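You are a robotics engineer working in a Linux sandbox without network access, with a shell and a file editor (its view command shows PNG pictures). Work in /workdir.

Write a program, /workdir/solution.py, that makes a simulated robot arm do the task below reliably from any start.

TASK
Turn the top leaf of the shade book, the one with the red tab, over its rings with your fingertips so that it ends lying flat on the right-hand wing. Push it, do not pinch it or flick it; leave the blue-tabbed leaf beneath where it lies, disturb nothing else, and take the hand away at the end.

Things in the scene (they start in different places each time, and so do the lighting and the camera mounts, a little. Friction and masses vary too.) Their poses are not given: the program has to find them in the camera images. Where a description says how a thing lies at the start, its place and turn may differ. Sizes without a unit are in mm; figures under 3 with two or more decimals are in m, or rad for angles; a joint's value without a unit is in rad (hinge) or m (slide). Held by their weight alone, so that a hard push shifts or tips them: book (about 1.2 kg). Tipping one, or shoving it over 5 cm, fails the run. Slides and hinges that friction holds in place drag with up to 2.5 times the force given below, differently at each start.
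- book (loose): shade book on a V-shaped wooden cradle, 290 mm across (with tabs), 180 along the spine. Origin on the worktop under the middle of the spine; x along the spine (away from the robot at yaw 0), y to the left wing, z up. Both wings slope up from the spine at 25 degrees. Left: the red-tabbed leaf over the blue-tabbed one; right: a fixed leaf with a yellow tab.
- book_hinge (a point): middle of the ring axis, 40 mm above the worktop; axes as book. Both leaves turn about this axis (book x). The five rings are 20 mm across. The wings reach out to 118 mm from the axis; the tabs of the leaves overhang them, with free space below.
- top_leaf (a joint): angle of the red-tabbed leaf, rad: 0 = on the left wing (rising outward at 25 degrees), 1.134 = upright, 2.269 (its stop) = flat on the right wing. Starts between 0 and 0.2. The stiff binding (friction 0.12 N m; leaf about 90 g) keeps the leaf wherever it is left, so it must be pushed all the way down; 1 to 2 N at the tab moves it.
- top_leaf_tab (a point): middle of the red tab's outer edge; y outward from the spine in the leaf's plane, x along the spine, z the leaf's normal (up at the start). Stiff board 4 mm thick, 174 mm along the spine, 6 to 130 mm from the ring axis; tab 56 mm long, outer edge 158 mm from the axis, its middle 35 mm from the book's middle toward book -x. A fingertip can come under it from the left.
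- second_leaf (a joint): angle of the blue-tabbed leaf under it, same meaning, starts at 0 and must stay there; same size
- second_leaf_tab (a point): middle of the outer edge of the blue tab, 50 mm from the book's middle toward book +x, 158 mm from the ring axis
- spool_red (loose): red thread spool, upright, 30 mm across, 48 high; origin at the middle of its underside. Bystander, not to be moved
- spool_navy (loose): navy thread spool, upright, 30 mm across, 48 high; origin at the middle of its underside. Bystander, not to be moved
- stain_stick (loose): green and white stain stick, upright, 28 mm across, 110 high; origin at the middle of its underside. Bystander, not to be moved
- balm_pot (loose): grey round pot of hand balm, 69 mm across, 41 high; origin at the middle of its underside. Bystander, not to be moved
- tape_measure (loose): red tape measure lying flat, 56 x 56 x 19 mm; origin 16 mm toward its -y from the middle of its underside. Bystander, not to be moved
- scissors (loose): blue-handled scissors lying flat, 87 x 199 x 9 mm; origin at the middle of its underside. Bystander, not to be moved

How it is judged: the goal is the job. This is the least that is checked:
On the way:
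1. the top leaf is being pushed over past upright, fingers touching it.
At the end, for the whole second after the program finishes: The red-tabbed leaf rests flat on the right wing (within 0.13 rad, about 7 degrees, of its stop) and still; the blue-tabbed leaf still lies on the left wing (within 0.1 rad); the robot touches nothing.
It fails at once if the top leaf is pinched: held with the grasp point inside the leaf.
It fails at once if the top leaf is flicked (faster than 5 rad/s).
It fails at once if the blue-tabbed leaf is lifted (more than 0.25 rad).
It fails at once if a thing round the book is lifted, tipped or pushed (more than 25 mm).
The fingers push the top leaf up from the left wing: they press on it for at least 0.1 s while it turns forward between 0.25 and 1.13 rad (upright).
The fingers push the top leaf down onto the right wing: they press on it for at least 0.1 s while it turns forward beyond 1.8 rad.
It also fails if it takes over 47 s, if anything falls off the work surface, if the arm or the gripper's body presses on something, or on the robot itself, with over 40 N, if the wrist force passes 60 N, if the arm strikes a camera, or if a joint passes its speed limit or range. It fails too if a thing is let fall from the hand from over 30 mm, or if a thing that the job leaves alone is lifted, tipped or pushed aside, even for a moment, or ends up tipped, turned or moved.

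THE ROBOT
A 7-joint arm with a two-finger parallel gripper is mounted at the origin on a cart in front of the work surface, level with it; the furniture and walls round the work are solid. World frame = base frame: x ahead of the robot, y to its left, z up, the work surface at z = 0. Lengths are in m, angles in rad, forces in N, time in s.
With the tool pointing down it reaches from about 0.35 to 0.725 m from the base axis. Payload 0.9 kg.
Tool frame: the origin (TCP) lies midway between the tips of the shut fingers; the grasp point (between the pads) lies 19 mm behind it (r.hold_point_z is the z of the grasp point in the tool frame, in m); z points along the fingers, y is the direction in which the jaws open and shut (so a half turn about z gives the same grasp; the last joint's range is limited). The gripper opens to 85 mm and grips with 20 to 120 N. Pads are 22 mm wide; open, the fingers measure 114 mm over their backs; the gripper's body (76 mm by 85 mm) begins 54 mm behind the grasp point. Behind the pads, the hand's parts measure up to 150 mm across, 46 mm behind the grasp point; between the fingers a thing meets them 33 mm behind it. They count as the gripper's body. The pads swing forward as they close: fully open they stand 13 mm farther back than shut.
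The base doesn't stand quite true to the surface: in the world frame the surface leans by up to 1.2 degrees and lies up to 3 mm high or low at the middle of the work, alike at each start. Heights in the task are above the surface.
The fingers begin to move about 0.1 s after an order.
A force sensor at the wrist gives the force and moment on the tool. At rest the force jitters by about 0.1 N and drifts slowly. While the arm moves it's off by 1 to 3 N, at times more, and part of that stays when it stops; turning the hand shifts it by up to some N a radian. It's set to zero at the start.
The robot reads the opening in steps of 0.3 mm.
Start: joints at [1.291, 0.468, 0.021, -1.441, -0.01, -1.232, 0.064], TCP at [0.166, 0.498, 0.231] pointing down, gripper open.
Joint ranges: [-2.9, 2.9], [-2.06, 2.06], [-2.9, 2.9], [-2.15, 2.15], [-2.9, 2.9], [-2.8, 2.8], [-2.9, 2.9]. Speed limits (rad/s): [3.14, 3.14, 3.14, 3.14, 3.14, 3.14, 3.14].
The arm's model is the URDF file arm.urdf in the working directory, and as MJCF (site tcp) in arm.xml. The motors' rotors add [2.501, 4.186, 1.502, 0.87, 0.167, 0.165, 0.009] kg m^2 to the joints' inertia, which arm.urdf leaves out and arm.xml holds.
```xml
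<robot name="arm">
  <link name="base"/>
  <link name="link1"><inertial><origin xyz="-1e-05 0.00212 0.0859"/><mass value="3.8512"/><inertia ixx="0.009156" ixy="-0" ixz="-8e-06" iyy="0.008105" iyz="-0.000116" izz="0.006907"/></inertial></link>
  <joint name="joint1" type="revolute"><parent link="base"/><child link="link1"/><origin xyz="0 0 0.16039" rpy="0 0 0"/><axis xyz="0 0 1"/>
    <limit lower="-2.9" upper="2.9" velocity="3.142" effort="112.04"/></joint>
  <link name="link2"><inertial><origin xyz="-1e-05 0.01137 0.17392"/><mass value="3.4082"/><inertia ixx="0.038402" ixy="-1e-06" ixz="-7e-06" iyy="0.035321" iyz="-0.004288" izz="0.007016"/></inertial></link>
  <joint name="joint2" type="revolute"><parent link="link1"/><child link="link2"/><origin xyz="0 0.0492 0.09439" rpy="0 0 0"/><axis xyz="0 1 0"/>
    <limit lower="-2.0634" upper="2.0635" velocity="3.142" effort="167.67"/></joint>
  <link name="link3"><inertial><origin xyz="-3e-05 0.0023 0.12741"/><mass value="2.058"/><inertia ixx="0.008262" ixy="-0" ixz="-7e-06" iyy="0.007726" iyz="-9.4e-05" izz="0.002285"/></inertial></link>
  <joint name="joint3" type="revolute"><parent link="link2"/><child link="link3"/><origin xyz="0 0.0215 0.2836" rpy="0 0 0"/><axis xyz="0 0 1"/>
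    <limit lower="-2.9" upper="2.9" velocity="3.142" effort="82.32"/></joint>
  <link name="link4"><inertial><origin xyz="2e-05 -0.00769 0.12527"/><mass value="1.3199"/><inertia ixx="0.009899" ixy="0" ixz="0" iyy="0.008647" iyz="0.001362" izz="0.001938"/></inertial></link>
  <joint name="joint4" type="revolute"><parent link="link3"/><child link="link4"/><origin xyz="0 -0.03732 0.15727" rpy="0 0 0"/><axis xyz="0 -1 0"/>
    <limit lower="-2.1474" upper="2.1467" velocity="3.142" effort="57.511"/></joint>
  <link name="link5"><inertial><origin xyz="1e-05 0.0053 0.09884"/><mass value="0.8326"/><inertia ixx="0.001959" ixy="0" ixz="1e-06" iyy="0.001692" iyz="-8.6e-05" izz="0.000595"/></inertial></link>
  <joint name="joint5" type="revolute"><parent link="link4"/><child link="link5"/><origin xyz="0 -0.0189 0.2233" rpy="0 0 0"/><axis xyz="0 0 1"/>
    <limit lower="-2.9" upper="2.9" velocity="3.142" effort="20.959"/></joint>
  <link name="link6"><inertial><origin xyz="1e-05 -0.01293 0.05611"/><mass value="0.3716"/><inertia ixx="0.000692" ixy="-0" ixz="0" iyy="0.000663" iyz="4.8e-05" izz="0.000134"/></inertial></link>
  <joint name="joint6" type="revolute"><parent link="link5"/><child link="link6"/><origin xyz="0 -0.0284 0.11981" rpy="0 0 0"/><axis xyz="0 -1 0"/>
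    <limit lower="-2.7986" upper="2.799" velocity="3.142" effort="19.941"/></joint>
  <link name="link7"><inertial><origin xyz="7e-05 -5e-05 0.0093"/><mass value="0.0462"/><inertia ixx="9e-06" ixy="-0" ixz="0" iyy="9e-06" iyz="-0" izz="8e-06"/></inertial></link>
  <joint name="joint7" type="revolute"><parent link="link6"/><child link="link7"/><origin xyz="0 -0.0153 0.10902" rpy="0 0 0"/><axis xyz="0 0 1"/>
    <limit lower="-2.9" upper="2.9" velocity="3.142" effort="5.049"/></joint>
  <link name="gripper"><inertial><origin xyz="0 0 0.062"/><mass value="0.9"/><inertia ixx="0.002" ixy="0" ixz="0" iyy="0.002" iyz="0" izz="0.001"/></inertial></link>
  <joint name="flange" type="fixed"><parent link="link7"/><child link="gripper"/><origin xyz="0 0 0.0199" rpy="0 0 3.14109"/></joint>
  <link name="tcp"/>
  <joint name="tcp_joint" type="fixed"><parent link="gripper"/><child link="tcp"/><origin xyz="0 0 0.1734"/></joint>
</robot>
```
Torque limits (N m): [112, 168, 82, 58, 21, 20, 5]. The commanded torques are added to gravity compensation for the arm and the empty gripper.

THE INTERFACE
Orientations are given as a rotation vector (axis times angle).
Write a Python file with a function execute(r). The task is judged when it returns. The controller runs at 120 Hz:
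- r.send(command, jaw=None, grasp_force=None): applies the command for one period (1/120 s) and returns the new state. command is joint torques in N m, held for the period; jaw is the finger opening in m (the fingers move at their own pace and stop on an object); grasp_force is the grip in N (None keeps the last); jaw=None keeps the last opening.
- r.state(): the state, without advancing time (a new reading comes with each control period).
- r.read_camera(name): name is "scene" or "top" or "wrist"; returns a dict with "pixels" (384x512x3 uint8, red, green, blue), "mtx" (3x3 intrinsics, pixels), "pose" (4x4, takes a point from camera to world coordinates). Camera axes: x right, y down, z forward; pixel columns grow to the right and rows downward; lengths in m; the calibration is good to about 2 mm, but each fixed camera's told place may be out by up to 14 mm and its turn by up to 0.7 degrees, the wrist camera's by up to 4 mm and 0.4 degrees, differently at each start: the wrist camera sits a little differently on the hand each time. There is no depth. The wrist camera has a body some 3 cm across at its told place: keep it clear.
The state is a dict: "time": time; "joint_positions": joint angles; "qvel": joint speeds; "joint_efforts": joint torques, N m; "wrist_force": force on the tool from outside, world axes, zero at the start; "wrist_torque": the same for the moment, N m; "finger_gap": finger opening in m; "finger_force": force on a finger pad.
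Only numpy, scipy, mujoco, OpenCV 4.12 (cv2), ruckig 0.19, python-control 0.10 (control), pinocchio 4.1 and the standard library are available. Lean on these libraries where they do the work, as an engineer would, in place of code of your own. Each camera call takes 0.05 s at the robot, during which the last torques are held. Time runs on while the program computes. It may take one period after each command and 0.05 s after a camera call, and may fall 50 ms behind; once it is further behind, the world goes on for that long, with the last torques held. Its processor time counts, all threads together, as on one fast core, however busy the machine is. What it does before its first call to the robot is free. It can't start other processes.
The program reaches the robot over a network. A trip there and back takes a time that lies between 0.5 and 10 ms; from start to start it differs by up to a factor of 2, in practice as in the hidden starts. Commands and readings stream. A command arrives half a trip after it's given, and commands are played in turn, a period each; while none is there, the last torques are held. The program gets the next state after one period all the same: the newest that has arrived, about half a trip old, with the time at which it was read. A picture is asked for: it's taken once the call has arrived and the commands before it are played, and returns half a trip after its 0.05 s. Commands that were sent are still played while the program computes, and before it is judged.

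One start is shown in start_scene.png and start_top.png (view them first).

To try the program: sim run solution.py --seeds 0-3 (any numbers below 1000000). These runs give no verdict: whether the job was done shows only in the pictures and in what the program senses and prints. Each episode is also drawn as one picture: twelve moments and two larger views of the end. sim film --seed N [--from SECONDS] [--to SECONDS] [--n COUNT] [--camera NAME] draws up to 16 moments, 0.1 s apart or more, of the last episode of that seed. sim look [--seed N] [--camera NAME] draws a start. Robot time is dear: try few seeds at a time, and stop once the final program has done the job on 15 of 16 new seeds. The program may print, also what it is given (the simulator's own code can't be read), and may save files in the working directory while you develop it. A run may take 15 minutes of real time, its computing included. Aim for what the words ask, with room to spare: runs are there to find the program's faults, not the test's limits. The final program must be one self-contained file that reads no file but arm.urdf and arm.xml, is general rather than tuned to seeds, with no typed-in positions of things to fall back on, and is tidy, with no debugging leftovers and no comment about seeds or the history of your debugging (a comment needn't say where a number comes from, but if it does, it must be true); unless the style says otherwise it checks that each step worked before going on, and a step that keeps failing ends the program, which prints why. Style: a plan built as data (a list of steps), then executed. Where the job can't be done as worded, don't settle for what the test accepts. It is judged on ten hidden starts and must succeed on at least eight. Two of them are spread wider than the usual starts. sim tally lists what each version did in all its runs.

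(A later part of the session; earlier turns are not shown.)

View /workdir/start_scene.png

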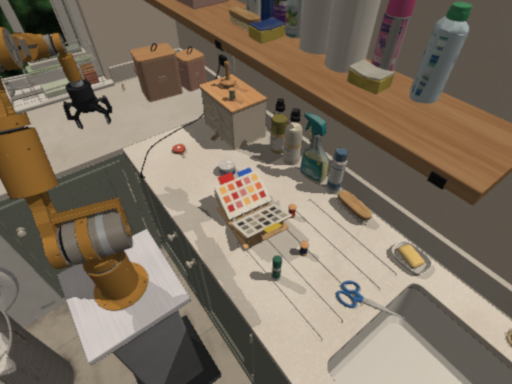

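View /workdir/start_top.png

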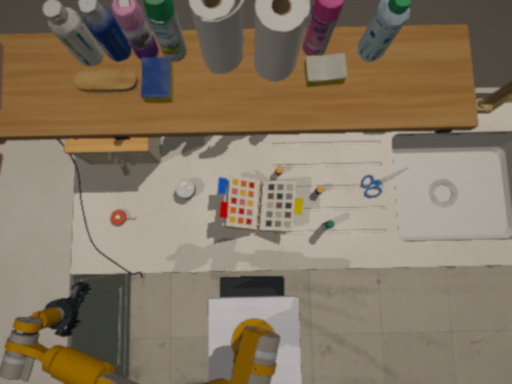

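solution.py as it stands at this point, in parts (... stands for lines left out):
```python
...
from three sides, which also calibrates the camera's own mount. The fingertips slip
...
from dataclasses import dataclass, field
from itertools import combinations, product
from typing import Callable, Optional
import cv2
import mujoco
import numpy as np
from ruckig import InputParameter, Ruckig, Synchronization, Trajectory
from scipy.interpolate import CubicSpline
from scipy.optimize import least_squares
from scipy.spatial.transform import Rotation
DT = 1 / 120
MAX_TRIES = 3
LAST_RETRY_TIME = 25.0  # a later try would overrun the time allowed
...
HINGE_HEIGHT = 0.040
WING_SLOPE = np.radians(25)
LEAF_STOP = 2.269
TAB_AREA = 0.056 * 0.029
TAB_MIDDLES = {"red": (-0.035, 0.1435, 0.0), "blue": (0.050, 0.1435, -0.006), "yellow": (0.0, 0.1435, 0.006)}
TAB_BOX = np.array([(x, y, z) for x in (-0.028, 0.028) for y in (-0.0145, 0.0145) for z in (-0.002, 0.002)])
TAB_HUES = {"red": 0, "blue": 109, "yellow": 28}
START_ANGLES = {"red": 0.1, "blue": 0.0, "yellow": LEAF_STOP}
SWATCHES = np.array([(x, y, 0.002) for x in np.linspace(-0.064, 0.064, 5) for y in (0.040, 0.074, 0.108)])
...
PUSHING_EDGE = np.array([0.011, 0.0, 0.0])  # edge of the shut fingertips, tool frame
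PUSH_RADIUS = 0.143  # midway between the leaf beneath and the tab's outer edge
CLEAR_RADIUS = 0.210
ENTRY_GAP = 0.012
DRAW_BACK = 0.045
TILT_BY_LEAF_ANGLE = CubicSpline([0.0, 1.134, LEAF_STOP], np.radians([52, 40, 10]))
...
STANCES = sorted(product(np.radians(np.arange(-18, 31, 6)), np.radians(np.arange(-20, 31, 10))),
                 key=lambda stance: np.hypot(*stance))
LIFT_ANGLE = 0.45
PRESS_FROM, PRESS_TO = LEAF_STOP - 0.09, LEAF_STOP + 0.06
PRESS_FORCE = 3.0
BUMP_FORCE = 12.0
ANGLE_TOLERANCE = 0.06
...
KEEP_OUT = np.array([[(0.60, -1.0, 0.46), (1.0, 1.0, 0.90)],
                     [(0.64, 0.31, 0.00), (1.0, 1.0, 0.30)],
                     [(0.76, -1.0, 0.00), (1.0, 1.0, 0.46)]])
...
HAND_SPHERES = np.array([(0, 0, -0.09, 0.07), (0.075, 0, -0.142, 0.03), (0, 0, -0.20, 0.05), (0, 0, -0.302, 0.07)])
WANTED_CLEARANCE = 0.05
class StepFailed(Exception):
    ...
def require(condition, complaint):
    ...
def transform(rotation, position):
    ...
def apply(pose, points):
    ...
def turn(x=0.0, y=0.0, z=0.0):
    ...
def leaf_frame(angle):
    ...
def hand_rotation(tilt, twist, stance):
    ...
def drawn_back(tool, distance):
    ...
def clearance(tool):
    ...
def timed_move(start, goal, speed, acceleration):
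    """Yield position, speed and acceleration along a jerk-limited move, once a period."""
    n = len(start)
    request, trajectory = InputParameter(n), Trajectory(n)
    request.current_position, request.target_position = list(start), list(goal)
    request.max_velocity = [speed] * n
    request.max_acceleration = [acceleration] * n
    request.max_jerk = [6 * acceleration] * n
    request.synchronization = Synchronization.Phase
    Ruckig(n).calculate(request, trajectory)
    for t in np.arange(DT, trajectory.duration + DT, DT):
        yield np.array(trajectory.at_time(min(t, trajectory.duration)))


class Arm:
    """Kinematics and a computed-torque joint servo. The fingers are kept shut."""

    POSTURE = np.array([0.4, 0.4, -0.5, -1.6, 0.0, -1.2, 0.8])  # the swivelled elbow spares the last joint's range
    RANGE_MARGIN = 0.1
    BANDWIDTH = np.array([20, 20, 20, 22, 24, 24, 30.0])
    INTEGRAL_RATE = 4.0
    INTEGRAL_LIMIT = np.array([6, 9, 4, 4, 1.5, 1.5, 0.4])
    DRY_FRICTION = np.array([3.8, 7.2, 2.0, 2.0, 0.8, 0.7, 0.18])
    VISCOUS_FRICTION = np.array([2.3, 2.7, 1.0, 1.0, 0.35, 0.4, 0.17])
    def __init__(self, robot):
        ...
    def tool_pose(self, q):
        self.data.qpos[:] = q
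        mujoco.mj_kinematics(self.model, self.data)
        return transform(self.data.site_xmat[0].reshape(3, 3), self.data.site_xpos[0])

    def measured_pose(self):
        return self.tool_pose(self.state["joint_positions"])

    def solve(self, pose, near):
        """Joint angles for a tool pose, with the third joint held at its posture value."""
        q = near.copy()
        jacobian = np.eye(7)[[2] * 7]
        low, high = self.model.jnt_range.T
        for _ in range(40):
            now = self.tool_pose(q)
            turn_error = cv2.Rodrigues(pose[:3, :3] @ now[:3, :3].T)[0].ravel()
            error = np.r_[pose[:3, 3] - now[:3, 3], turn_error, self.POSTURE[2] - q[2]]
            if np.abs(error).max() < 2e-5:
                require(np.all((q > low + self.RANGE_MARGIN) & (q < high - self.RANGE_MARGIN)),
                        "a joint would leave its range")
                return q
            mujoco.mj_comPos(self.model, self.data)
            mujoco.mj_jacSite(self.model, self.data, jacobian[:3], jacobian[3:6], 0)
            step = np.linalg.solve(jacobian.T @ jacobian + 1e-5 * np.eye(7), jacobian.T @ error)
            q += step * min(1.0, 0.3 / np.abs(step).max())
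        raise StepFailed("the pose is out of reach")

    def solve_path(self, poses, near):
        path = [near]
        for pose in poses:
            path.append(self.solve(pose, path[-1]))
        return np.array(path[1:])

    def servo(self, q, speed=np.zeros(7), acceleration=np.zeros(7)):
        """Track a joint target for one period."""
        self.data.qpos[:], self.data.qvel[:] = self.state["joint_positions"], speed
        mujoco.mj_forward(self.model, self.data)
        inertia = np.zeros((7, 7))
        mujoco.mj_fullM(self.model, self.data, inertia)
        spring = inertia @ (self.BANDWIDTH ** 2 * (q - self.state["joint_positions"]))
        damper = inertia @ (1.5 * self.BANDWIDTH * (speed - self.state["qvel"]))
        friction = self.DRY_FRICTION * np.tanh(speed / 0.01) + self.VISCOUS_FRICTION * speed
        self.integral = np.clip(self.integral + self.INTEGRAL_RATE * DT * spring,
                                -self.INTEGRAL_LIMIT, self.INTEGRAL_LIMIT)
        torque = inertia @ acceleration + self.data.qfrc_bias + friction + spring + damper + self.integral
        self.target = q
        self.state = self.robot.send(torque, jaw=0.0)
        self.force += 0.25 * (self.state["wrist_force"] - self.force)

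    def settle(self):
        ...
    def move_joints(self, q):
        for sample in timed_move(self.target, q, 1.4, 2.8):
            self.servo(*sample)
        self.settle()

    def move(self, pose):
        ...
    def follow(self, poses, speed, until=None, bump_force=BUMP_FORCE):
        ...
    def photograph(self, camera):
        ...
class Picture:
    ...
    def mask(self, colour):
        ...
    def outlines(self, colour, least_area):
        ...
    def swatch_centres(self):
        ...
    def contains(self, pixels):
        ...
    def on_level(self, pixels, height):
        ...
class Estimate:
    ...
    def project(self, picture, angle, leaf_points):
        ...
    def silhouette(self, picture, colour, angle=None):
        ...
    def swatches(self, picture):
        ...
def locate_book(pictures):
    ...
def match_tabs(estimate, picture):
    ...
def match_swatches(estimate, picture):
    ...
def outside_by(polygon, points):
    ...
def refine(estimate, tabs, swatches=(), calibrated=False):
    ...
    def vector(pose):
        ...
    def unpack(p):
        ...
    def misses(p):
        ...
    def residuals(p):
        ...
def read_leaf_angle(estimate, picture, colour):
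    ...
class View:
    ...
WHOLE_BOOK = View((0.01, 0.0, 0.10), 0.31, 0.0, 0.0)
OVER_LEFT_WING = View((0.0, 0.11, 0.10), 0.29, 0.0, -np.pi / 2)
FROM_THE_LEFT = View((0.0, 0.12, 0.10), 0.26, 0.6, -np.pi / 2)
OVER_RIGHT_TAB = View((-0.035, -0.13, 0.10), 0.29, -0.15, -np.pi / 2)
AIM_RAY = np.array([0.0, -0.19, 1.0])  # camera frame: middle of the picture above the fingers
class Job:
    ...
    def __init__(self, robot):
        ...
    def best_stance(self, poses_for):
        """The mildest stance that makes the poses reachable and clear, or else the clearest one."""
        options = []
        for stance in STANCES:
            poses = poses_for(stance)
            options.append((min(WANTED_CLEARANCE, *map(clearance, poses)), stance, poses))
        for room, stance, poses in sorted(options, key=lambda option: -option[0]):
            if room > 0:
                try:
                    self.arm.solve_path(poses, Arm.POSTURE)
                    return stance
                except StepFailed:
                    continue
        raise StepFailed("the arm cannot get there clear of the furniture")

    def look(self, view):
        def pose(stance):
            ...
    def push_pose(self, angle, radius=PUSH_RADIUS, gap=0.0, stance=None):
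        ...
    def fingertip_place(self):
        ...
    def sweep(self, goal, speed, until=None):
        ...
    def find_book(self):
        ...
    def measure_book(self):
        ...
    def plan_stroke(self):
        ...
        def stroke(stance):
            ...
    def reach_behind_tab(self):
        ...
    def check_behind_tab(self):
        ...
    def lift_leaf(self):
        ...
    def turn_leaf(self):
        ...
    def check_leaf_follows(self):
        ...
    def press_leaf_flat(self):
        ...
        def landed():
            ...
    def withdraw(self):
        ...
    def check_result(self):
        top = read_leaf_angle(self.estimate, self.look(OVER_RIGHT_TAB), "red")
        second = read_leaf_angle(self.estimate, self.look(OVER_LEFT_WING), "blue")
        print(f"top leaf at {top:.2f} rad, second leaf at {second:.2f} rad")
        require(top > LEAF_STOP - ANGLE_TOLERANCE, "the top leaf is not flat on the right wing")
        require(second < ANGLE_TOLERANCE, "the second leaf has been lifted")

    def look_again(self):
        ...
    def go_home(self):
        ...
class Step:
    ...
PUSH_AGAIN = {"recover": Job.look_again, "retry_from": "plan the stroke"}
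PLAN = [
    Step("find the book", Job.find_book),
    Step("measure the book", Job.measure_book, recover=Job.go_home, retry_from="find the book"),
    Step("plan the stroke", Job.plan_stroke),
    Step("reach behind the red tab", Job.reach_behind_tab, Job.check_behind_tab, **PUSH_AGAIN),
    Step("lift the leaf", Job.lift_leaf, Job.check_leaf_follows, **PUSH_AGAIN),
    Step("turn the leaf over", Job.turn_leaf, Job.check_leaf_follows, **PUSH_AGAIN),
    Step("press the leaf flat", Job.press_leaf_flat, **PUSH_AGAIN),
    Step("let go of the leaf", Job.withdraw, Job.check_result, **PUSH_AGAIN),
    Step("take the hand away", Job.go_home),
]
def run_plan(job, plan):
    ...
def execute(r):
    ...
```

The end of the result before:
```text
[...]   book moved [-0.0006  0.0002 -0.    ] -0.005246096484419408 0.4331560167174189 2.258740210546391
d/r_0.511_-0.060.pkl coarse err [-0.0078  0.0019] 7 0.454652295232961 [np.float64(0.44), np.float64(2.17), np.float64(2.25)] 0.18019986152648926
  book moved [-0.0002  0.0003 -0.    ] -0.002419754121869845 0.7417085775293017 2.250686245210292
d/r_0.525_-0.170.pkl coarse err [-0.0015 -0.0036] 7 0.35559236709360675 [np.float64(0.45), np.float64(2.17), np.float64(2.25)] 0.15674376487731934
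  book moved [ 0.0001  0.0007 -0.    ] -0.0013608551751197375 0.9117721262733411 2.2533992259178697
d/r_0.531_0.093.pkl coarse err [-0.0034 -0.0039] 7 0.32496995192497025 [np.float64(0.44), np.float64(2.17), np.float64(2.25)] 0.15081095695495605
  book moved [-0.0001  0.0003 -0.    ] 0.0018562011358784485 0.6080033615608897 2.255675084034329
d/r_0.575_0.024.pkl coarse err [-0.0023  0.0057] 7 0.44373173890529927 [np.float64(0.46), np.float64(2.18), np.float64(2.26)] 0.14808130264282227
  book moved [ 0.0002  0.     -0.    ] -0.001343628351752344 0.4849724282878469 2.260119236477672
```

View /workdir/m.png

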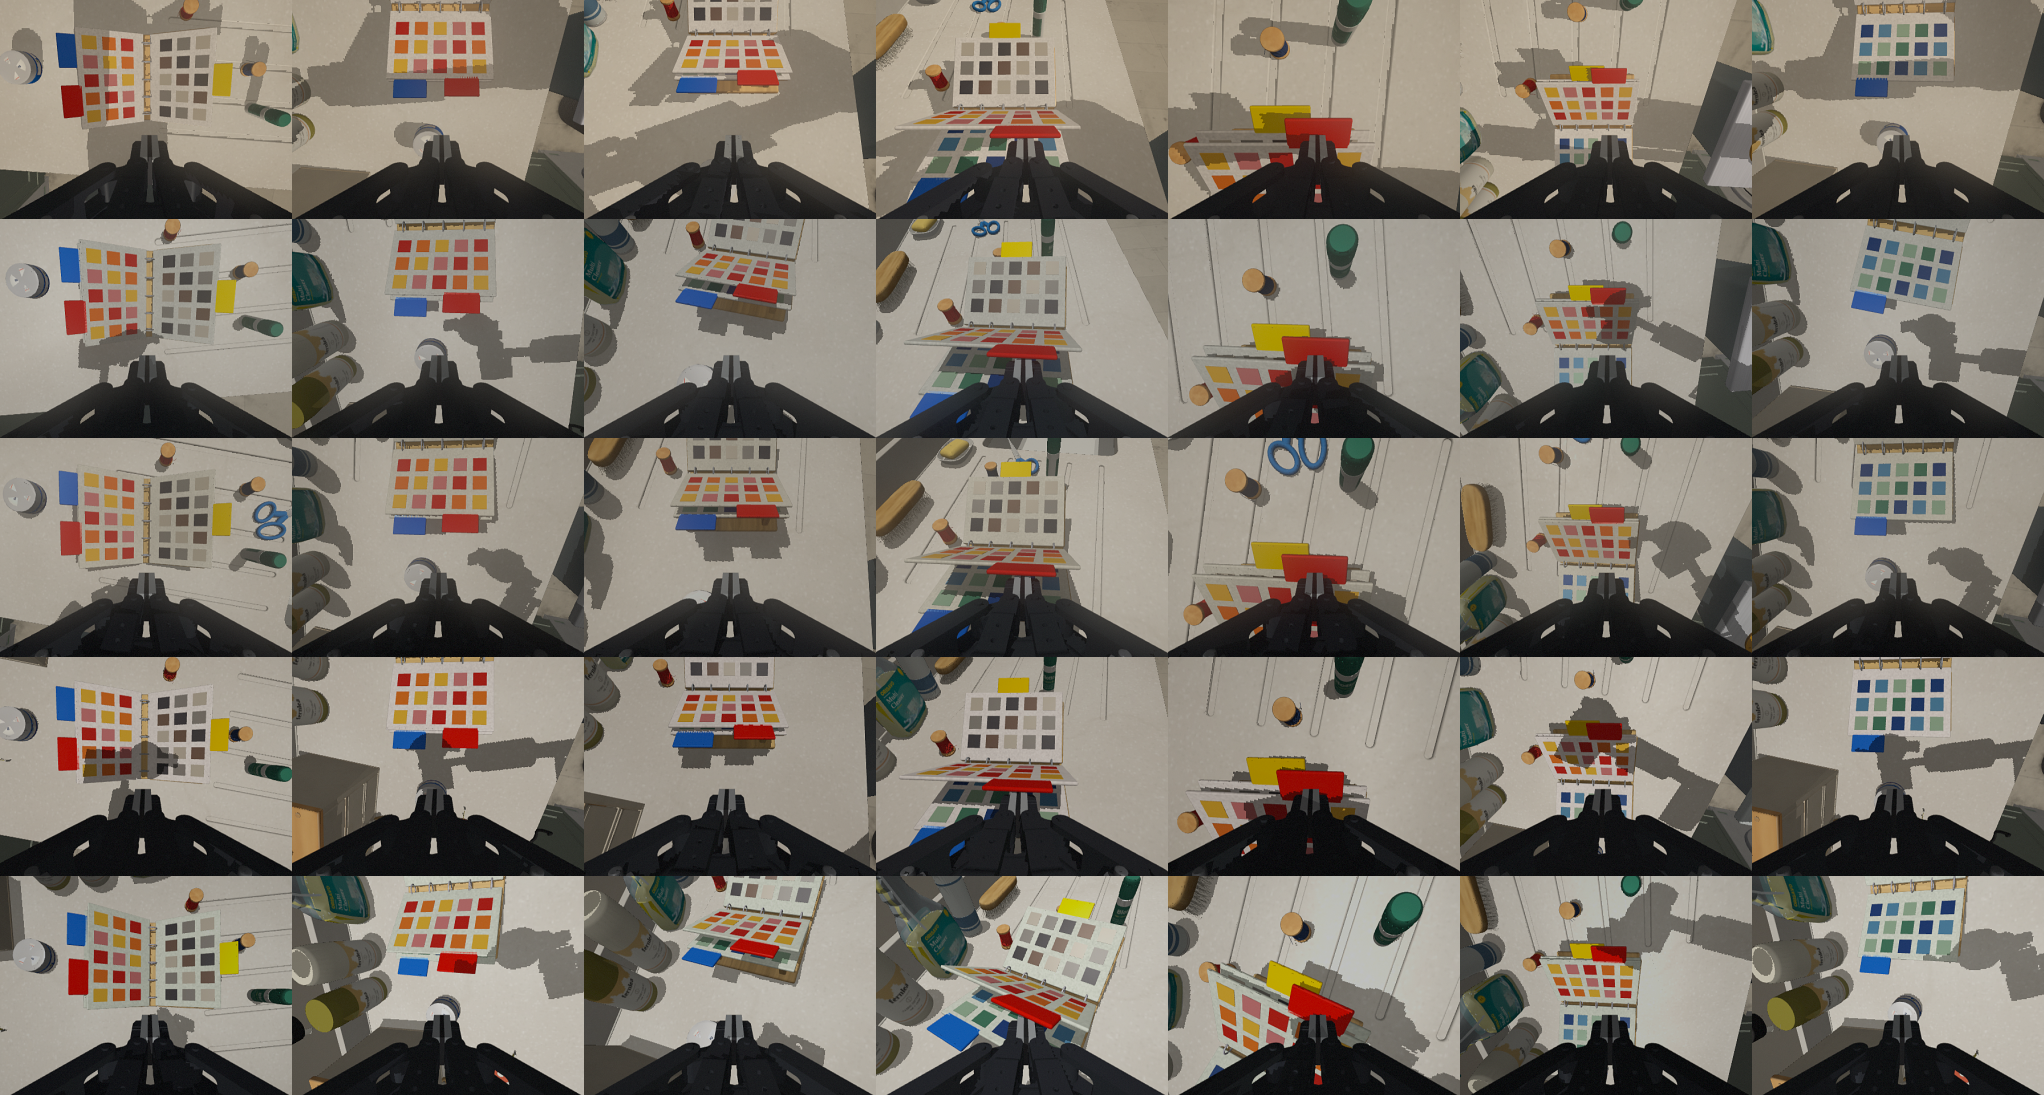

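```bash
cd /workdir; sed -i 's/self.look(OVER_LEFT_WING), "blue"/self.look(FROM_THE_LEFT), "blue"/' solution.py
cat > off3.py <<'E'
import sys
from solution import *
class R:
    def state(s): return dict(joint_positions=np.array([1.291, 0.468, 0.021, -1.441, -0.01, -1.232, 0.064]))
mount=np.array([[0.001,-0.9568,-0.2907,0.0746],[1,0.0009,0.0005,-0.0003],[-0.0003,-0.2907,0.9568,-0.1422],[0,0,0,1]])
g=np.random.default_rng(int(sys.argv[1]));bad=0
for n in range(100):
    x,y,yaw,th=g.uniform([.39,-.25,-.32,0],[.63,.21,.32,.2])
    j=Job(R());j.mount=mount;j.estimate=Estimate(transform(turn(z=yaw),(x,y,0)),dict(START_ANGLES));j.estimate.angles['red']=th
    Q=[j.arm.target];j.arm.photograph=lambda c:None
    j.arm.move=lambda p:Q.append(j.arm.solve(p,Arm.POSTURE))
    try:
        for v in (WHOLE_BOOK,OVER_LEFT_WING,FROM_THE_LEFT): j.look(v)
        j.plan_stroke();j.arm.move(j.push_pose(th,CLEAR_RADIUS,ENTRY_GAP))
        for a in np.linspace(th-.08,2.3,20): Q.append(j.arm.solve(j.push_pose(a),Q[-1]))
        Q.append(j.arm.solve(drawn_back(j.push_pose(2.27,gap=.012),DRAW_BACK),Q[-1]))
        j.look(OVER_RIGHT_TAB);j.look(FROM_THE_LEFT);Q.append(Q[0])
        T=[[j.arm.tool_pose(a+(b-a)*s) for s in np.linspace(0,1,12)] for a,b in zip(Q,Q[1:])]
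        Bi=np.linalg.inv(j.estimate.book)
        def tipgap(t,ang):
            p=apply(np.linalg.inv(leaf_frame(ang))@Bi,t[:3,3]);return np.linalg.norm(p-np.clip(p,[-.087,0,0],[.087,.158,0]))
        c=[min(clearance(t) for t in s) for s in T]
        gap=min(min(tipgap(t,th) for s in T[:4] for t in s),min(tipgap(t,a) for s in T[-3:] for t in s for a in(0,LEAF_STOP)))
        if min(c)<.01 or gap<.04: print('%.2f %.2f %.2f'%(x,y,yaw),np.degrees(j.stance).round(),'c %.3f @%d gap %.3f'%(min(c),np.argmin(c),gap))
    except StepFailed as e: print('%.2f %.2f %.2f'%(x,y,yaw),'FAIL',len(Q),e)
E
for k in 1 2 3 4; do python off3.py $k > d/w$k & done; wait; cat d/w?
cat > inj1.py <<'E'

_reach=Job.reach_behind_tab;_n=[0]
def _r(job):
    _n[0]+=1
    if _n[0]==1: job.estimate.book=job.estimate.book@transform(np.eye(3),(0,.024,.004))
    _reach(job)
def _chk(job):
    if _n[0]==1 and not hasattr(job,'x'): job.x=1;job.estimate.book=job.estimate.book@transform(np.eye(3),(0,-.020,-.004))
    Job.check_leaf_follows(job)
PLAN[3]=Step(PLAN[3].name,_r,PLAN[3].check,**PUSH_AGAIN)
PLAN[4]=Step(PLAN[4].name,PLAN[4].action,_chk,**PUSH_AGAIN)
E
cat > inj2.py <<'E'

_n=[0]
def _t(job):
    _n[0]+=1
    if _n[0]==1: job.sweep(1.4,.08);raise StepFailed('injected')
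    Job.turn_leaf(job)
PLAN[5]=Step(PLAN[5].name,_t,PLAN[5].check,**PUSH_AGAIN)
E
for k in 1 2; do cat solution.py inj$k.py > fault$k.py; done; sim run fault1.py --seeds 2; sim run fault2.py --seeds 3
```

```text
0.51 0.19 -0.23 [12. 10.] c -0.013 @26 gap 0.058
0.52 -0.24 0.16 [  6. -10.] c -0.019 @26 gap 0.059
0.47 0.11 -0.13 [0. 0.] c -0.004 @26 gap 0.059
0.57 -0.12 -0.01 [12.  0.] c -0.008 @26 gap 0.058
0.54 0.11 0.07 [6. 0.] c -0.019 @26 gap 0.058
0.54 0.14 0.06 [6. 0.] c -0.028 @26 gap 0.059
0.59 -0.02 0.01 [12. 10.] c -0.002 @26 gap 0.058
0.60 0.15 0.24 [18.  0.] c -0.017 @26 gap 0.058
0.59 -0.12 -0.18 [18. 10.] c -0.020 @26 gap 0.057
0.55 0.17 0.21 [12.  0.] c -0.026 @26 gap 0.058
0.55 -0.14 0.17 [12.  0.] c -0.017 @26 gap 0.059
0.59 -0.22 0.21 [ 18. -20.] c -0.012 @26 gap 0.059
0.48 -0.10 0.12 [0. 0.] c -0.002 @26 gap 0.060
0.49 -0.25 -0.15 [0. 0.] c 0.006 @26 gap 0.059
0.55 -0.05 0.24 [ 6. 10.] c -0.008 @26 gap 0.059
0.58 -0.09 0.03 [12.  0.] c -0.016 @26 gap 0.059
0.63 -0.14 -0.16 [24. 10.] c -0.012 @26 gap 0.055
0.48 -0.06 0.11 [0. 0.] c -0.002 @26 gap 0.059
0.53 0.14 0.14 [6. 0.] c -0.027 @26 gap 0.059
0.50 -0.08 -0.25 [ 6. 10.] c 0.007 @26 gap 0.059
0.53 0.17 0.12 [6. 0.] c -0.040 @26 gap 0.059
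0.51 0.11 -0.13 [6. 0.] c -0.014 @26 gap 0.059
0.52 -0.18 0.30 [ 12. -20.] c -0.001 @26 gap 0.059
0.48 0.20 0.08 [0. 0.] c -0.018 @26 gap 0.059
0.52 -0.11 -0.07 [6. 0.] c -0.008 @26 gap 0.058
0.54 -0.07 -0.08 [ 6. 10.] c -0.012 @26 gap 0.059
0.57 -0.05 -0.19 [12. 10.] c -0.005 @26 gap 0.058
0.59 0.03 0.20 [18.  0.] c -0.016 @26 gap 0.058
0.48 -0.03 -0.24 [6. 0.] c 0.000 @26 gap 0.059
0.52 -0.07 0.19 [6. 0.] c -0.013 @26 gap 0.059
0.60 0.09 0.07 [18.  0.] c -0.002 @26 gap 0.058
0.58 -0.13 -0.27 [18. 10.] c -0.003 @26 gap 0.057
0.52 0.11 0.02 [6. 0.] c -0.009 @26 gap 0.059
0.42 0.08 -0.14 [0. 0.] c 0.008 @26 gap 0.060
0.55 0.14 0.28 [12.  0.] c -0.012 @26 gap 0.059
0.57 0.05 0.07 [12.  0.] c 0.002 @26 gap 0.059
0.50 0.16 -0.12 [6. 0.] c -0.005 @26 gap 0.060
0.59 -0.22 -0.26 [18. 10.] c -0.013 @26 gap 0.057
0.57 -0.09 -0.24 [18. 10.] c -0.012 @26 gap 0.057
0.47 0.15 -0.05 [0. 0.] c 0.004 @26 gap 0.060
0.61 0.04 -0.25 [24. 30.] c 0.001 @3 gap 0.052
0.50 -0.21 0.08 [0. 0.] c -0.027 @26 gap 0.059
0.55 0.07 -0.22 [12. 30.] c 0.007 @26 gap 0.056
0.59 -0.22 -0.07 [12. 10.] c -0.012 @26 gap 0.058
0.54 -0.13 -0.06 [6. 0.] c -0.007 @26 gap 0.058
0.55 0.02 -0.28 [12. 30.] c 0.001 @26 gap 0.056
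0.48 -0.22 0.09 [0. 0.] c -0.007 @26 gap 0.060
0.58 -0.13 -0.14 [12. 10.] c -0.010 @26 gap 0.058
0.57 -0.19 0.20 [ 18. -20.] c -0.015 @26 gap 0.058
0.51 -0.01 -0.01 [0. 0.] c -0.018 @26 gap 0.059
0.51 -0.11 -0.21 [ 6. 10.] c -0.001 @26 gap 0.059
0.48 0.04 -0.00 [0. 0.] c -0.016 @26 gap 0.060
0.59 -0.23 0.21 [ 18. -20.] c -0.012 @26 gap 0.058
0.61 0.06 -0.22 [24. 30.] c 0.008 @3 gap 0.052
0.50 0.04 -0.08 [0. 0.] c -0.017 @26 gap 0.059
0.48 0.18 0.20 [0. 0.] c 0.009 @26 gap 0.058
0.45 -0.20 -0.01 [0. 0.] c 0.009 @26 gap 0.059
0.48 0.20 -0.06 [6. 0.] c -0.019 @26 gap 0.059
0.59 -0.04 -0.15 [12. 20.] c -0.011 @26 gap 0.057
0.53 0.09 -0.20 [18. 10.] c -0.020 @26 gap 0.057
0.49 0.06 -0.05 [0. 0.] c -0.012 @26 gap 0.059
0.47 0.18 -0.02 [0. 0.] c -0.016 @26 gap 0.059
0.55 0.14 0.09 [ 6. 10.] c -0.015 @26 gap 0.059
0.51 0.02 0.23 [6. 0.] c 0.000 @26 gap 0.059
0.60 0.03 0.21 [18.  0.] c -0.020 @26 gap 0.058
0.56 -0.09 0.01 [ 6. 10.] c -0.013 @26 gap 0.059
0.53 0.10 -0.06 [6. 0.] c -0.003 @26 gap 0.059
0.51 0.04 0.00 [0. 0.] c -0.016 @26 gap 0.058
0.57 0.01 0.08 [12.  0.] c 0.002 @26 gap 0.059
0.62 -0.15 0.12 [ 24. -10.] c -0.020 @26 gap 0.058
0.47 -0.23 -0.07 [0. 0.] c 0.008 @26 gap 0.059
0.52 -0.25 -0.23 [ 6. 10.] c -0.009 @26 gap 0.059
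0.50 -0.11 0.07 [0. 0.] c -0.018 @26 gap 0.059
0.61 0.19 -0.28 FAIL 4 the arm cannot get there clear of the furniture
0.53 0.10 -0.28 [ 6. 30.] c -0.001 @26 gap 0.058
0.58 -0.23 0.31 [ 12. -20.] c -0.019 @26 gap 0.058
0.58 -0.06 0.30 [ 18. -10.] c -0.014 @26 gap 0.059
0.62 -0.23 0.24 [ 18. -20.] c -0.019 @26 gap 0.058
0.56 -0.16 0.03 [ 6. 10.] c -0.015 @26 gap 0.059
0.54 -0.08 0.13 [6. 0.] c -0.011 @26 gap 0.060
0.50 0.02 0.08 [0. 0.] c -0.007 @26 gap 0.059
0.60 -0.14 -0.22 [12. 20.] c 0.002 @26 gap 0.057
0.53 0.19 0.13 [6. 0.] c -0.035 @26 gap 0.059
0.62 -0.13 -0.15 [18. 10.] c -0.007 @26 gap 0.057
0.51 0.06 -0.00 [0. 0.] c -0.023 @26 gap 0.058
0.58 0.08 0.26 [18.  0.] c -0.023 @26 gap 0.058
0.56 -0.14 -0.27 [18. 10.] c -0.009 @26 gap 0.057
0.60 -0.14 -0.02 [18.  0.] c -0.016 @26 gap 0.058
0.54 -0.12 0.30 [ 12. -10.] c 0.002 @26 gap 0.059
0.63 -0.14 0.06 [18. 10.] c -0.008 @26 gap 0.057
0.45 -0.22 -0.21 [0. 0.] c 0.007 @26 gap 0.059
0.51 -0.14 0.02 [0. 0.] c -0.017 @26 gap 0.059
0.55 0.18 -0.09 [ 6. 10.] c -0.001 @26 gap 0.059
0.45 -0.18 -0.21 [0. 0.] c 0.006 @26 gap 0.059
0.59 -0.04 -0.14 [18. 10.] c 0.006 @26 gap 0.057
0.47 -0.17 0.15 [-6.  0.] c 0.008 @26 gap 0.060
0.55 -0.15 -0.31 [18. 10.] c -0.023 @26 gap 0.057
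0.58 0.14 -0.10 [24. 10.] c -0.003 @26 gap 0.055
0.40 -0.01 -0.16 FAIL 22 a joint would leave its range
0.56 -0.20 -0.02 [ 6. 10.] c -0.026 @26 gap 0.059
0.48 -0.07 0.15 [0. 0.] c 0.000 @26 gap 0.059
0.61 0.17 -0.01 [24. 20.] c 0.002 @26 gap 0.053
0.52 -0.11 -0.03 [6. 0.] c -0.009 @26 gap 0.059
0.52 0.04 -0.01 [6. 0.] c -0.014 @26 gap 0.058
0.58 -0.19 0.20 [ 18. -20.] c -0.014 @26 gap 0.058
0.59 -0.09 -0.08 [12. 10.] c -0.008 @26 gap 0.058
0.55 0.14 0.10 [ 6. 10.] c -0.021 @26 gap 0.059
0.58 -0.08 0.25 [ 18. -10.] c -0.022 @26 gap 0.059
0.49 0.11 -0.29 [ 6. 10.] c 0.007 @26 gap 0.059
0.55 -0.19 0.07 [ 6. 10.] c -0.026 @26 gap 0.059
0.46 0.07 -0.02 [0. 0.] c 0.001 @26 gap 0.059
0.60 -0.16 0.19 [ 18. -10.] c -0.020 @26 gap 0.059
0.55 0.06 0.16 [ 6. 10.] c -0.019 @26 gap 0.058
0.61 -0.13 -0.22 [12. 20.] c -0.003 @26 gap 0.057
0.59 -0.01 -0.08 [18. 10.] c 0.009 @26 gap 0.057
0.53 -0.16 0.03 [6. 0.] c -0.013 @26 gap 0.058
0.60 -0.14 0.27 [ 18. -10.] c -0.012 @26 gap 0.059
0.52 -0.10 0.32 [  6. -10.] c 0.004 @26 gap 0.059
0.57 -0.20 -0.07 [ 6. 10.] c -0.013 @26 gap 0.059
0.60 0.02 -0.02 [24. 10.] c 0.004 @26 gap 0.055
0.55 0.18 -0.19 [12. 20.] c 0.010 @26 gap 0.057
0.59 0.05 0.12 [12. 10.] c -0.011 @26 gap 0.058
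0.59 -0.07 -0.01 [12. 10.] c -0.006 @26 gap 0.058
0.56 -0.12 0.24 [12.  0.] c -0.018 @26 gap 0.059
0.52 -0.07 0.07 [6. 0.] c -0.003 @26 gap 0.059
0.61 -0.16 0.22 [ 24. -20.] c -0.027 @26 gap 0.059
0.58 0.11 -0.29 FAIL 20 a joint would leave its range
0.62 0.08 -0.18 [24. 30.] c 0.007 @3 gap 0.052
0.56 -0.23 0.12 [12.  0.] c -0.013 @26 gap 0.059
0.53 0.06 0.11 [6. 0.] c -0.006 @26 gap 0.059
0.52 -0.16 -0.00 [6. 0.] c -0.011 @26 gap 0.060
0.51 -0.00 0.18 [0. 0.] c 0.003 @26 gap 0.059
0.47 -0.09 -0.01 [0. 0.] c -0.009 @26 gap 0.060
0.52 0.17 0.04 [6. 0.] c -0.013 @26 gap 0.059
0.62 0.14 0.16 [18. 10.] c 0.007 @26 gap 0.057
0.59 -0.13 -0.01 [12. 10.] c -0.000 @26 gap 0.058
0.53 -0.20 -0.04 [6. 0.] c 0.002 @26 gap 0.059
0.56 -0.21 -0.21 [12. 10.] c -0.001 @26 gap 0.058
0.49 0.06 -0.11 [0. 0.] c -0.015 @26 gap 0.059
0.61 -0.14 -0.23 [24. 10.] c -0.007 @26 gap 0.055
0.47 -0.15 0.02 [0. 0.] c -0.004 @26 gap 0.058
0.63 -0.18 0.02 [18. 10.] c -0.015 @26 gap 0.057
0.62 -0.00 -0.31 [24. 30.] c 0.002 @3 gap 0.052
0.49 0.14 -0.17 [6. 0.] c -0.002 @26 gap 0.059
0.49 -0.13 0.13 [0. 0.] c -0.008 @26 gap 0.059
0.48 0.10 -0.00 [0. 0.] c -0.018 @26 gap 0.058
0.51 -0.18 -0.04 [0. 0.] c -0.028 @26 gap 0.058
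0.53 0.19 -0.32 [12. 30.] c -0.008 @26 gap 0.056
0.57 0.07 0.04 [12.  0.] c -0.008 @26 gap 0.059
0.55 -0.10 0.11 [ 6. 10.] c -0.003 @26 gap 0.059
0.58 -0.03 -0.30 [18. 30.] c 0.000 @26 gap 0.054
0.60 0.04 0.09 [18.  0.] c 0.007 @26 gap 0.058
0.60 -0.07 -0.15 [18. 10.] c -0.010 @26 gap 0.057
0.55 -0.18 -0.01 [6. 0.] c -0.010 @26 gap 0.059
0.56 -0.24 0.20 [ 12. -10.] c -0.031 @26 gap 0.059
0.49 0.01 -0.14 [0. 0.] c 0.002 @26 gap 0.058
0.44 -0.00 -0.21 [0. 0.] c 0.008 @26 gap 0.059
0.60 -0.16 -0.05 [18.  0.] c -0.001 @26 gap 0.058
0.57 -0.04 0.09 [12.  0.] c -0.017 @26 gap 0.059
0.47 0.05 0.05 [0. 0.] c -0.004 @26 gap 0.059
0.51 -0.10 -0.04 [0. 0.] c -0.026 @26 gap 0.058
0.63 -0.14 -0.15 [18. 10.] c -0.010 @26 gap 0.057
0.53 -0.03 0.21 [6. 0.] c -0.015 @26 gap 0.059
0.60 -0.04 0.20 [18.  0.] c -0.020 @26 gap 0.058
0.61 -0.02 0.07 [18.  0.] c 0.009 @26 gap 0.058
0.55 0.11 0.09 [ 6. 10.] c -0.024 @26 gap 0.058
0.52 -0.14 -0.20 [ 0. 10.] c -0.007 @26 gap 0.058
0.49 0.18 -0.24 [ 6. 10.] c 0.006 @26 gap 0.058
0.58 -0.18 -0.06 [12. 10.] c -0.004 @26 gap 0.058
0.46 0.02 -0.19 [0. 0.] c -0.001 @26 gap 0.059
0.61 -0.02 0.21 [18.  0.] c -0.024 @26 gap 0.058
0.60 -0.19 -0.18 [18. 10.] c 0.008 @26 gap 0.057
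0.55 -0.01 0.02 [6. 0.] c -0.007 @26 gap 0.058
0.52 -0.21 -0.27 [ 6. 10.] c -0.012 @26 gap 0.059
0.57 0.04 0.16 [12.  0.] c -0.012 @26 gap 0.059
0.62 -0.01 0.30 [ 24. -10.] c -0.007 @26 gap 0.058
0.54 -0.08 0.19 [6. 0.] c -0.018 @26 gap 0.060
0.60 0.00 0.26 [18.  0.] c -0.013 @26 gap 0.058
0.62 0.18 -0.21 [24. 30.] c 0.001 @3 gap 0.052
0.56 0.18 0.11 [12.  0.] c -0.025 @26 gap 0.059
0.51 -0.02 0.00 [0. 0.] c -0.017 @26 gap 0.058
0.47 -0.15 0.01 [0. 0.] c -0.007 @26 gap 0.059
0.51 0.06 -0.02 [0. 0.] c -0.019 @26 gap 0.059
0.56 0.10 -0.20 [12. 30.] c 0.004 @26 gap 0.056
0.60 -0.07 0.15 [18.  0.] c 0.001 @26 gap 0.058
0.61 -0.00 0.20 [18.  0.] c -0.025 @26 gap 0.058
0.51 0.19 0.26 [6. 0.] c 0.003 @26 gap 0.059
0.46 0.12 -0.25 [6. 0.] c 0.008 @26 gap 0.059
0.58 0.04 -0.17 [18. 30.] c 0.008 @26 gap 0.054
0.47 0.04 0.04 [0. 0.] c -0.001 @26 gap 0.059
0.51 -0.20 0.11 [0. 0.] c -0.006 @26 gap 0.059
0.51 0.02 0.28 [6. 0.] c 0.007 @26 gap 0.059
0.57 -0.02 -0.08 [12.  0.] c -0.014 @26 gap 0.059
0.61 0.12 0.21 [18.  0.] c -0.002 @26 gap 0.058
0.48 0.00 0.22 [0. 0.] c 0.009 @26 gap 0.059
0.57 0.02 0.02 [12.  0.] c -0.006 @26 gap 0.059
0.51 -0.20 0.25 [  6. -20.] c 0.001 @26 gap 0.058
0.59 -0.09 0.09 [12. 10.] c -0.014 @26 gap 0.058
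0.45 0.19 -0.17 [6. 0.] c -0.003 @26 gap 0.059
0.59 0.20 0.13 [18.  0.] c -0.011 @26 gap 0.058
0.48 0.10 -0.07 [0. 0.] c -0.008 @26 gap 0.058
0.58 -0.08 0.18 [12.  0.] c -0.017 @26 gap 0.059
0.58 0.04 0.25 [12. 10.] c -0.021 @26 gap 0.058
0.47 -0.08 -0.14 [0. 0.] c -0.000 @26 gap 0.059
0.57 0.15 0.08 [12.  0.] c -0.002 @26 gap 0.058
0.62 0.05 -0.27 FAIL 4 the arm cannot get there clear of the furniture
0.61 -0.24 0.30 [ 18. -20.] c -0.010 @26 gap 0.059
0.59 -0.11 -0.07 [12. 10.] c -0.010 @26 gap 0.058
0.54 -0.13 0.25 [ 12. -10.] c -0.002 @26 gap 0.059
0.53 0.16 0.02 [6. 0.] c -0.024 @26 gap 0.059
0.58 0.08 0.21 [18.  0.] c -0.008 @26 gap 0.058
0.61 -0.02 0.27 [ 24. -10.] c -0.010 @26 gap 0.058
0.46 0.13 -0.18 [0. 0.] c -0.007 @26 gap 0.059
0.42 0.12 -0.13 [0. 0.] c 0.010 @26 gap 0.059
0.58 -0.08 0.25 [ 18. -10.] c -0.021 @26 gap 0.059
0.62 0.10 0.32 [24.  0.] c -0.011 @26 gap 0.056
0.44 0.07 -0.12 [0. 0.] c 0.002 @26 gap 0.058
0.63 -0.06 0.09 [24.  0.] c -0.006 @26 gap 0.056
0.50 0.16 -0.30 [12. 10.] c -0.013 @26 gap 0.058
0.50 0.06 0.15 [0. 0.] c 0.005 @26 gap 0.060
0.57 0.18 -0.06 [12. 10.] c -0.016 @26 gap 0.058
0.57 0.16 0.04 [12.  0.] c -0.004 @26 gap 0.058
0.47 -0.16 0.26 [  0. -10.] c 0.010 @26 gap 0.059
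0.57 0.18 0.19 [12.  0.] c -0.014 @26 gap 0.058
0.56 0.19 -0.17 [24. 10.] c 0.003 @26 gap 0.055
0.51 0.16 0.01 [0. 0.] c -0.018 @26 gap 0.059
0.63 -0.03 -0.04 [18. 20.] c 0.004 @26 gap 0.056
0.49 0.20 -0.04 [6. 0.] c -0.026 @26 gap 0.058
0.61 -0.25 0.12 [ 24. -20.] c -0.015 @26 gap 0.059
0.51 0.14 -0.09 [6. 0.] c -0.010 @26 gap 0.059
0.47 0.09 -0.23 [6. 0.] c 0.009 @26 gap 0.059
0.58 -0.02 -0.26 [18. 30.] c 0.006 @26 gap 0.054
0.61 -0.17 0.27 [ 18. -20.] c -0.005 @26 gap 0.059
0.49 -0.05 0.00 [0. 0.] c -0.005 @26 gap 0.059
0.43 0.06 -0.26 [0. 0.] c 0.009 @26 gap 0.059
0.56 0.17 0.15 [12.  0.] c -0.011 @26 gap 0.059
0.56 0.16 -0.30 [18. 30.] c -0.005 @26 gap 0.054
0.50 0.16 -0.28 [12. 10.] c -0.009 @26 gap 0.058
0.45 0.04 -0.22 [0. 0.] c 0.004 @26 gap 0.058
0.61 -0.20 0.00 [18.  0.] c -0.015 @26 gap 0.058
0.51 -0.22 0.01 [0. 0.] c -0.023 @26 gap 0.060
0.58 -0.12 0.05 [12.  0.] c -0.009 @26 gap 0.059
seed 2: ran (36.95 s, 0.47 s of it while the program computed)
  peaks (forces smoothed over 0.04 s; joint_speed as a share of its limit): {'wrist_N': 5.96, 'joint_speed': 0.42}
  printed:
    book at (0.5487, -0.0061, 0.0025), top leaf at 0.021 rad; 7 outlines and 45 swatches fit to 0.28 px
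    could not lift the leaf: the red tab is not to be seen
    fingertips at 0.45 rad, top leaf at 0.45 rad
    fingertips at 2.18 rad, top leaf at 2.17 rad
    leaf landed with the fingertips at 2.273 rad
    top leaf at 2.27 rad, second leaf at 0.01 rad
    done after 35.6 s
seed 2 drawn, picture: /workdir/pics/film_11_2.png
1 run
seed 3: ran (36.71 s, 0.75 s of it while the program computed)
  peaks (forces smoothed over 0.04 s; joint_speed as a share of its limit): {'wrist_N': 5.47, 'joint_speed': 0.42}
  printed:
    book at (0.5336, 0.0013, 0.0026), top leaf at 0.006 rad; 7 outlines and 45 swatches fit to 0.33 px
    fingertips at 0.45 rad, top leaf at 0.45 rad
    could not turn the leaf over: injected
    fingertips at 1.38 rad, top leaf at 1.38 rad
    fingertips at 2.18 rad, top leaf at 2.17 rad
    leaf landed with the fingertips at 2.268 rad
    top leaf at 2.24 rad, second leaf at -0.01 rad
    done after 35.4 s
seed 3 drawn, picture: /workdir/pics/film_12_3.png
1 run
```

```bash
cd /workdir; python - <<'E'
s=open('solution.py').read()
def rep(a,b):
    global s
    assert s.count(a)==1,a
    s=s.replace(a,b)
def between(a,b,new):
    global s
    i=s.index(a);j=s.index(b,i);s=s[:i]+new+s[j:]
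rep("    RANGE_MARGIN = 0.1\n","    RANGE_MARGIN = 0.05\n    PLANNING_MARGIN = 0.12\n")
rep("        low, high = self.model.jnt_range.T\n","")
between("                require(np.all((q > low","                return q",'''                require(self.range_left(q) > self.RANGE_MARGIN, "a joint would leave its range")
''')
rep("    def solve(self",'''    def range_left(self, q):
        low, high = self.model.jnt_range.T
        return np.minimum(q - low, high - q).min()

    def solve(self''')
rep("    def servo(",'''    def can_reach(self, poses):
        try:
            return self.range_left(self.solve_path(poses, self.POSTURE)) > self.PLANNING_MARGIN
        except StepFailed:
            return False

    def route(self, start, goal):
        """Stops on the way between two postures: a detour toward the robot if the furniture comes close."""
        room = [clearance(self.tool_pose(q)) for q in np.linspace(start, goal, 7)]
        if min(room) > min(room[0], room[-1], WANTED_CLEARANCE) - 0.02:
            return [goal]
        halfway = (start + goal) / 2
        detour = transform(np.eye(3), (min(room) - WANTED_CLEARANCE, 0, 0)) @ self.tool_pose(halfway)
        return [self.solve(detour, halfway), goal]

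    def servo(''')
rep('''        for sample in timed_move(self.target, q, 1.4, 2.8):
            self.servo(*sample)
''','''        for stop in self.route(self.target, q):
            for sample in timed_move(self.target, stop, 1.4, 2.8):
                self.servo(*sample)
''')
between("            if room > 0:",'        raise StepFailed("the arm cannot get','''            if room > 0 and self.arm.can_reach(poses):
                return stance
''')
open('solution.py','w').write(s)
s=open('off3.py').read()
rep("        T=[[","        Q=[Q[0]]+[w for a,b in zip(Q,Q[1:]) for w in j.arm.route(a,b)]\n        T=[[")
open('off3.py','w').write(s)
E
for k in 1 2 3 4; do python off3.py $k > d/w$k & done; wait; cat d/w?
```

```text
0.61 0.04 -0.25 [24. 30.] c 0.001 @3 gap 0.052
0.61 0.06 -0.22 [24. 30.] c 0.008 @3 gap 0.052
0.61 0.19 -0.28 FAIL 4 the arm cannot get there clear of the furniture
0.62 0.08 -0.18 [24. 30.] c 0.007 @3 gap 0.052
0.62 -0.00 -0.31 [24. 30.] c 0.002 @3 gap 0.052
0.62 0.18 -0.21 [24. 30.] c 0.001 @3 gap 0.052
0.62 0.05 -0.27 FAIL 4 the arm cannot get there clear of the furniture
0.61 -0.24 0.30 FAIL 4 the arm cannot get there clear of the furniture
```

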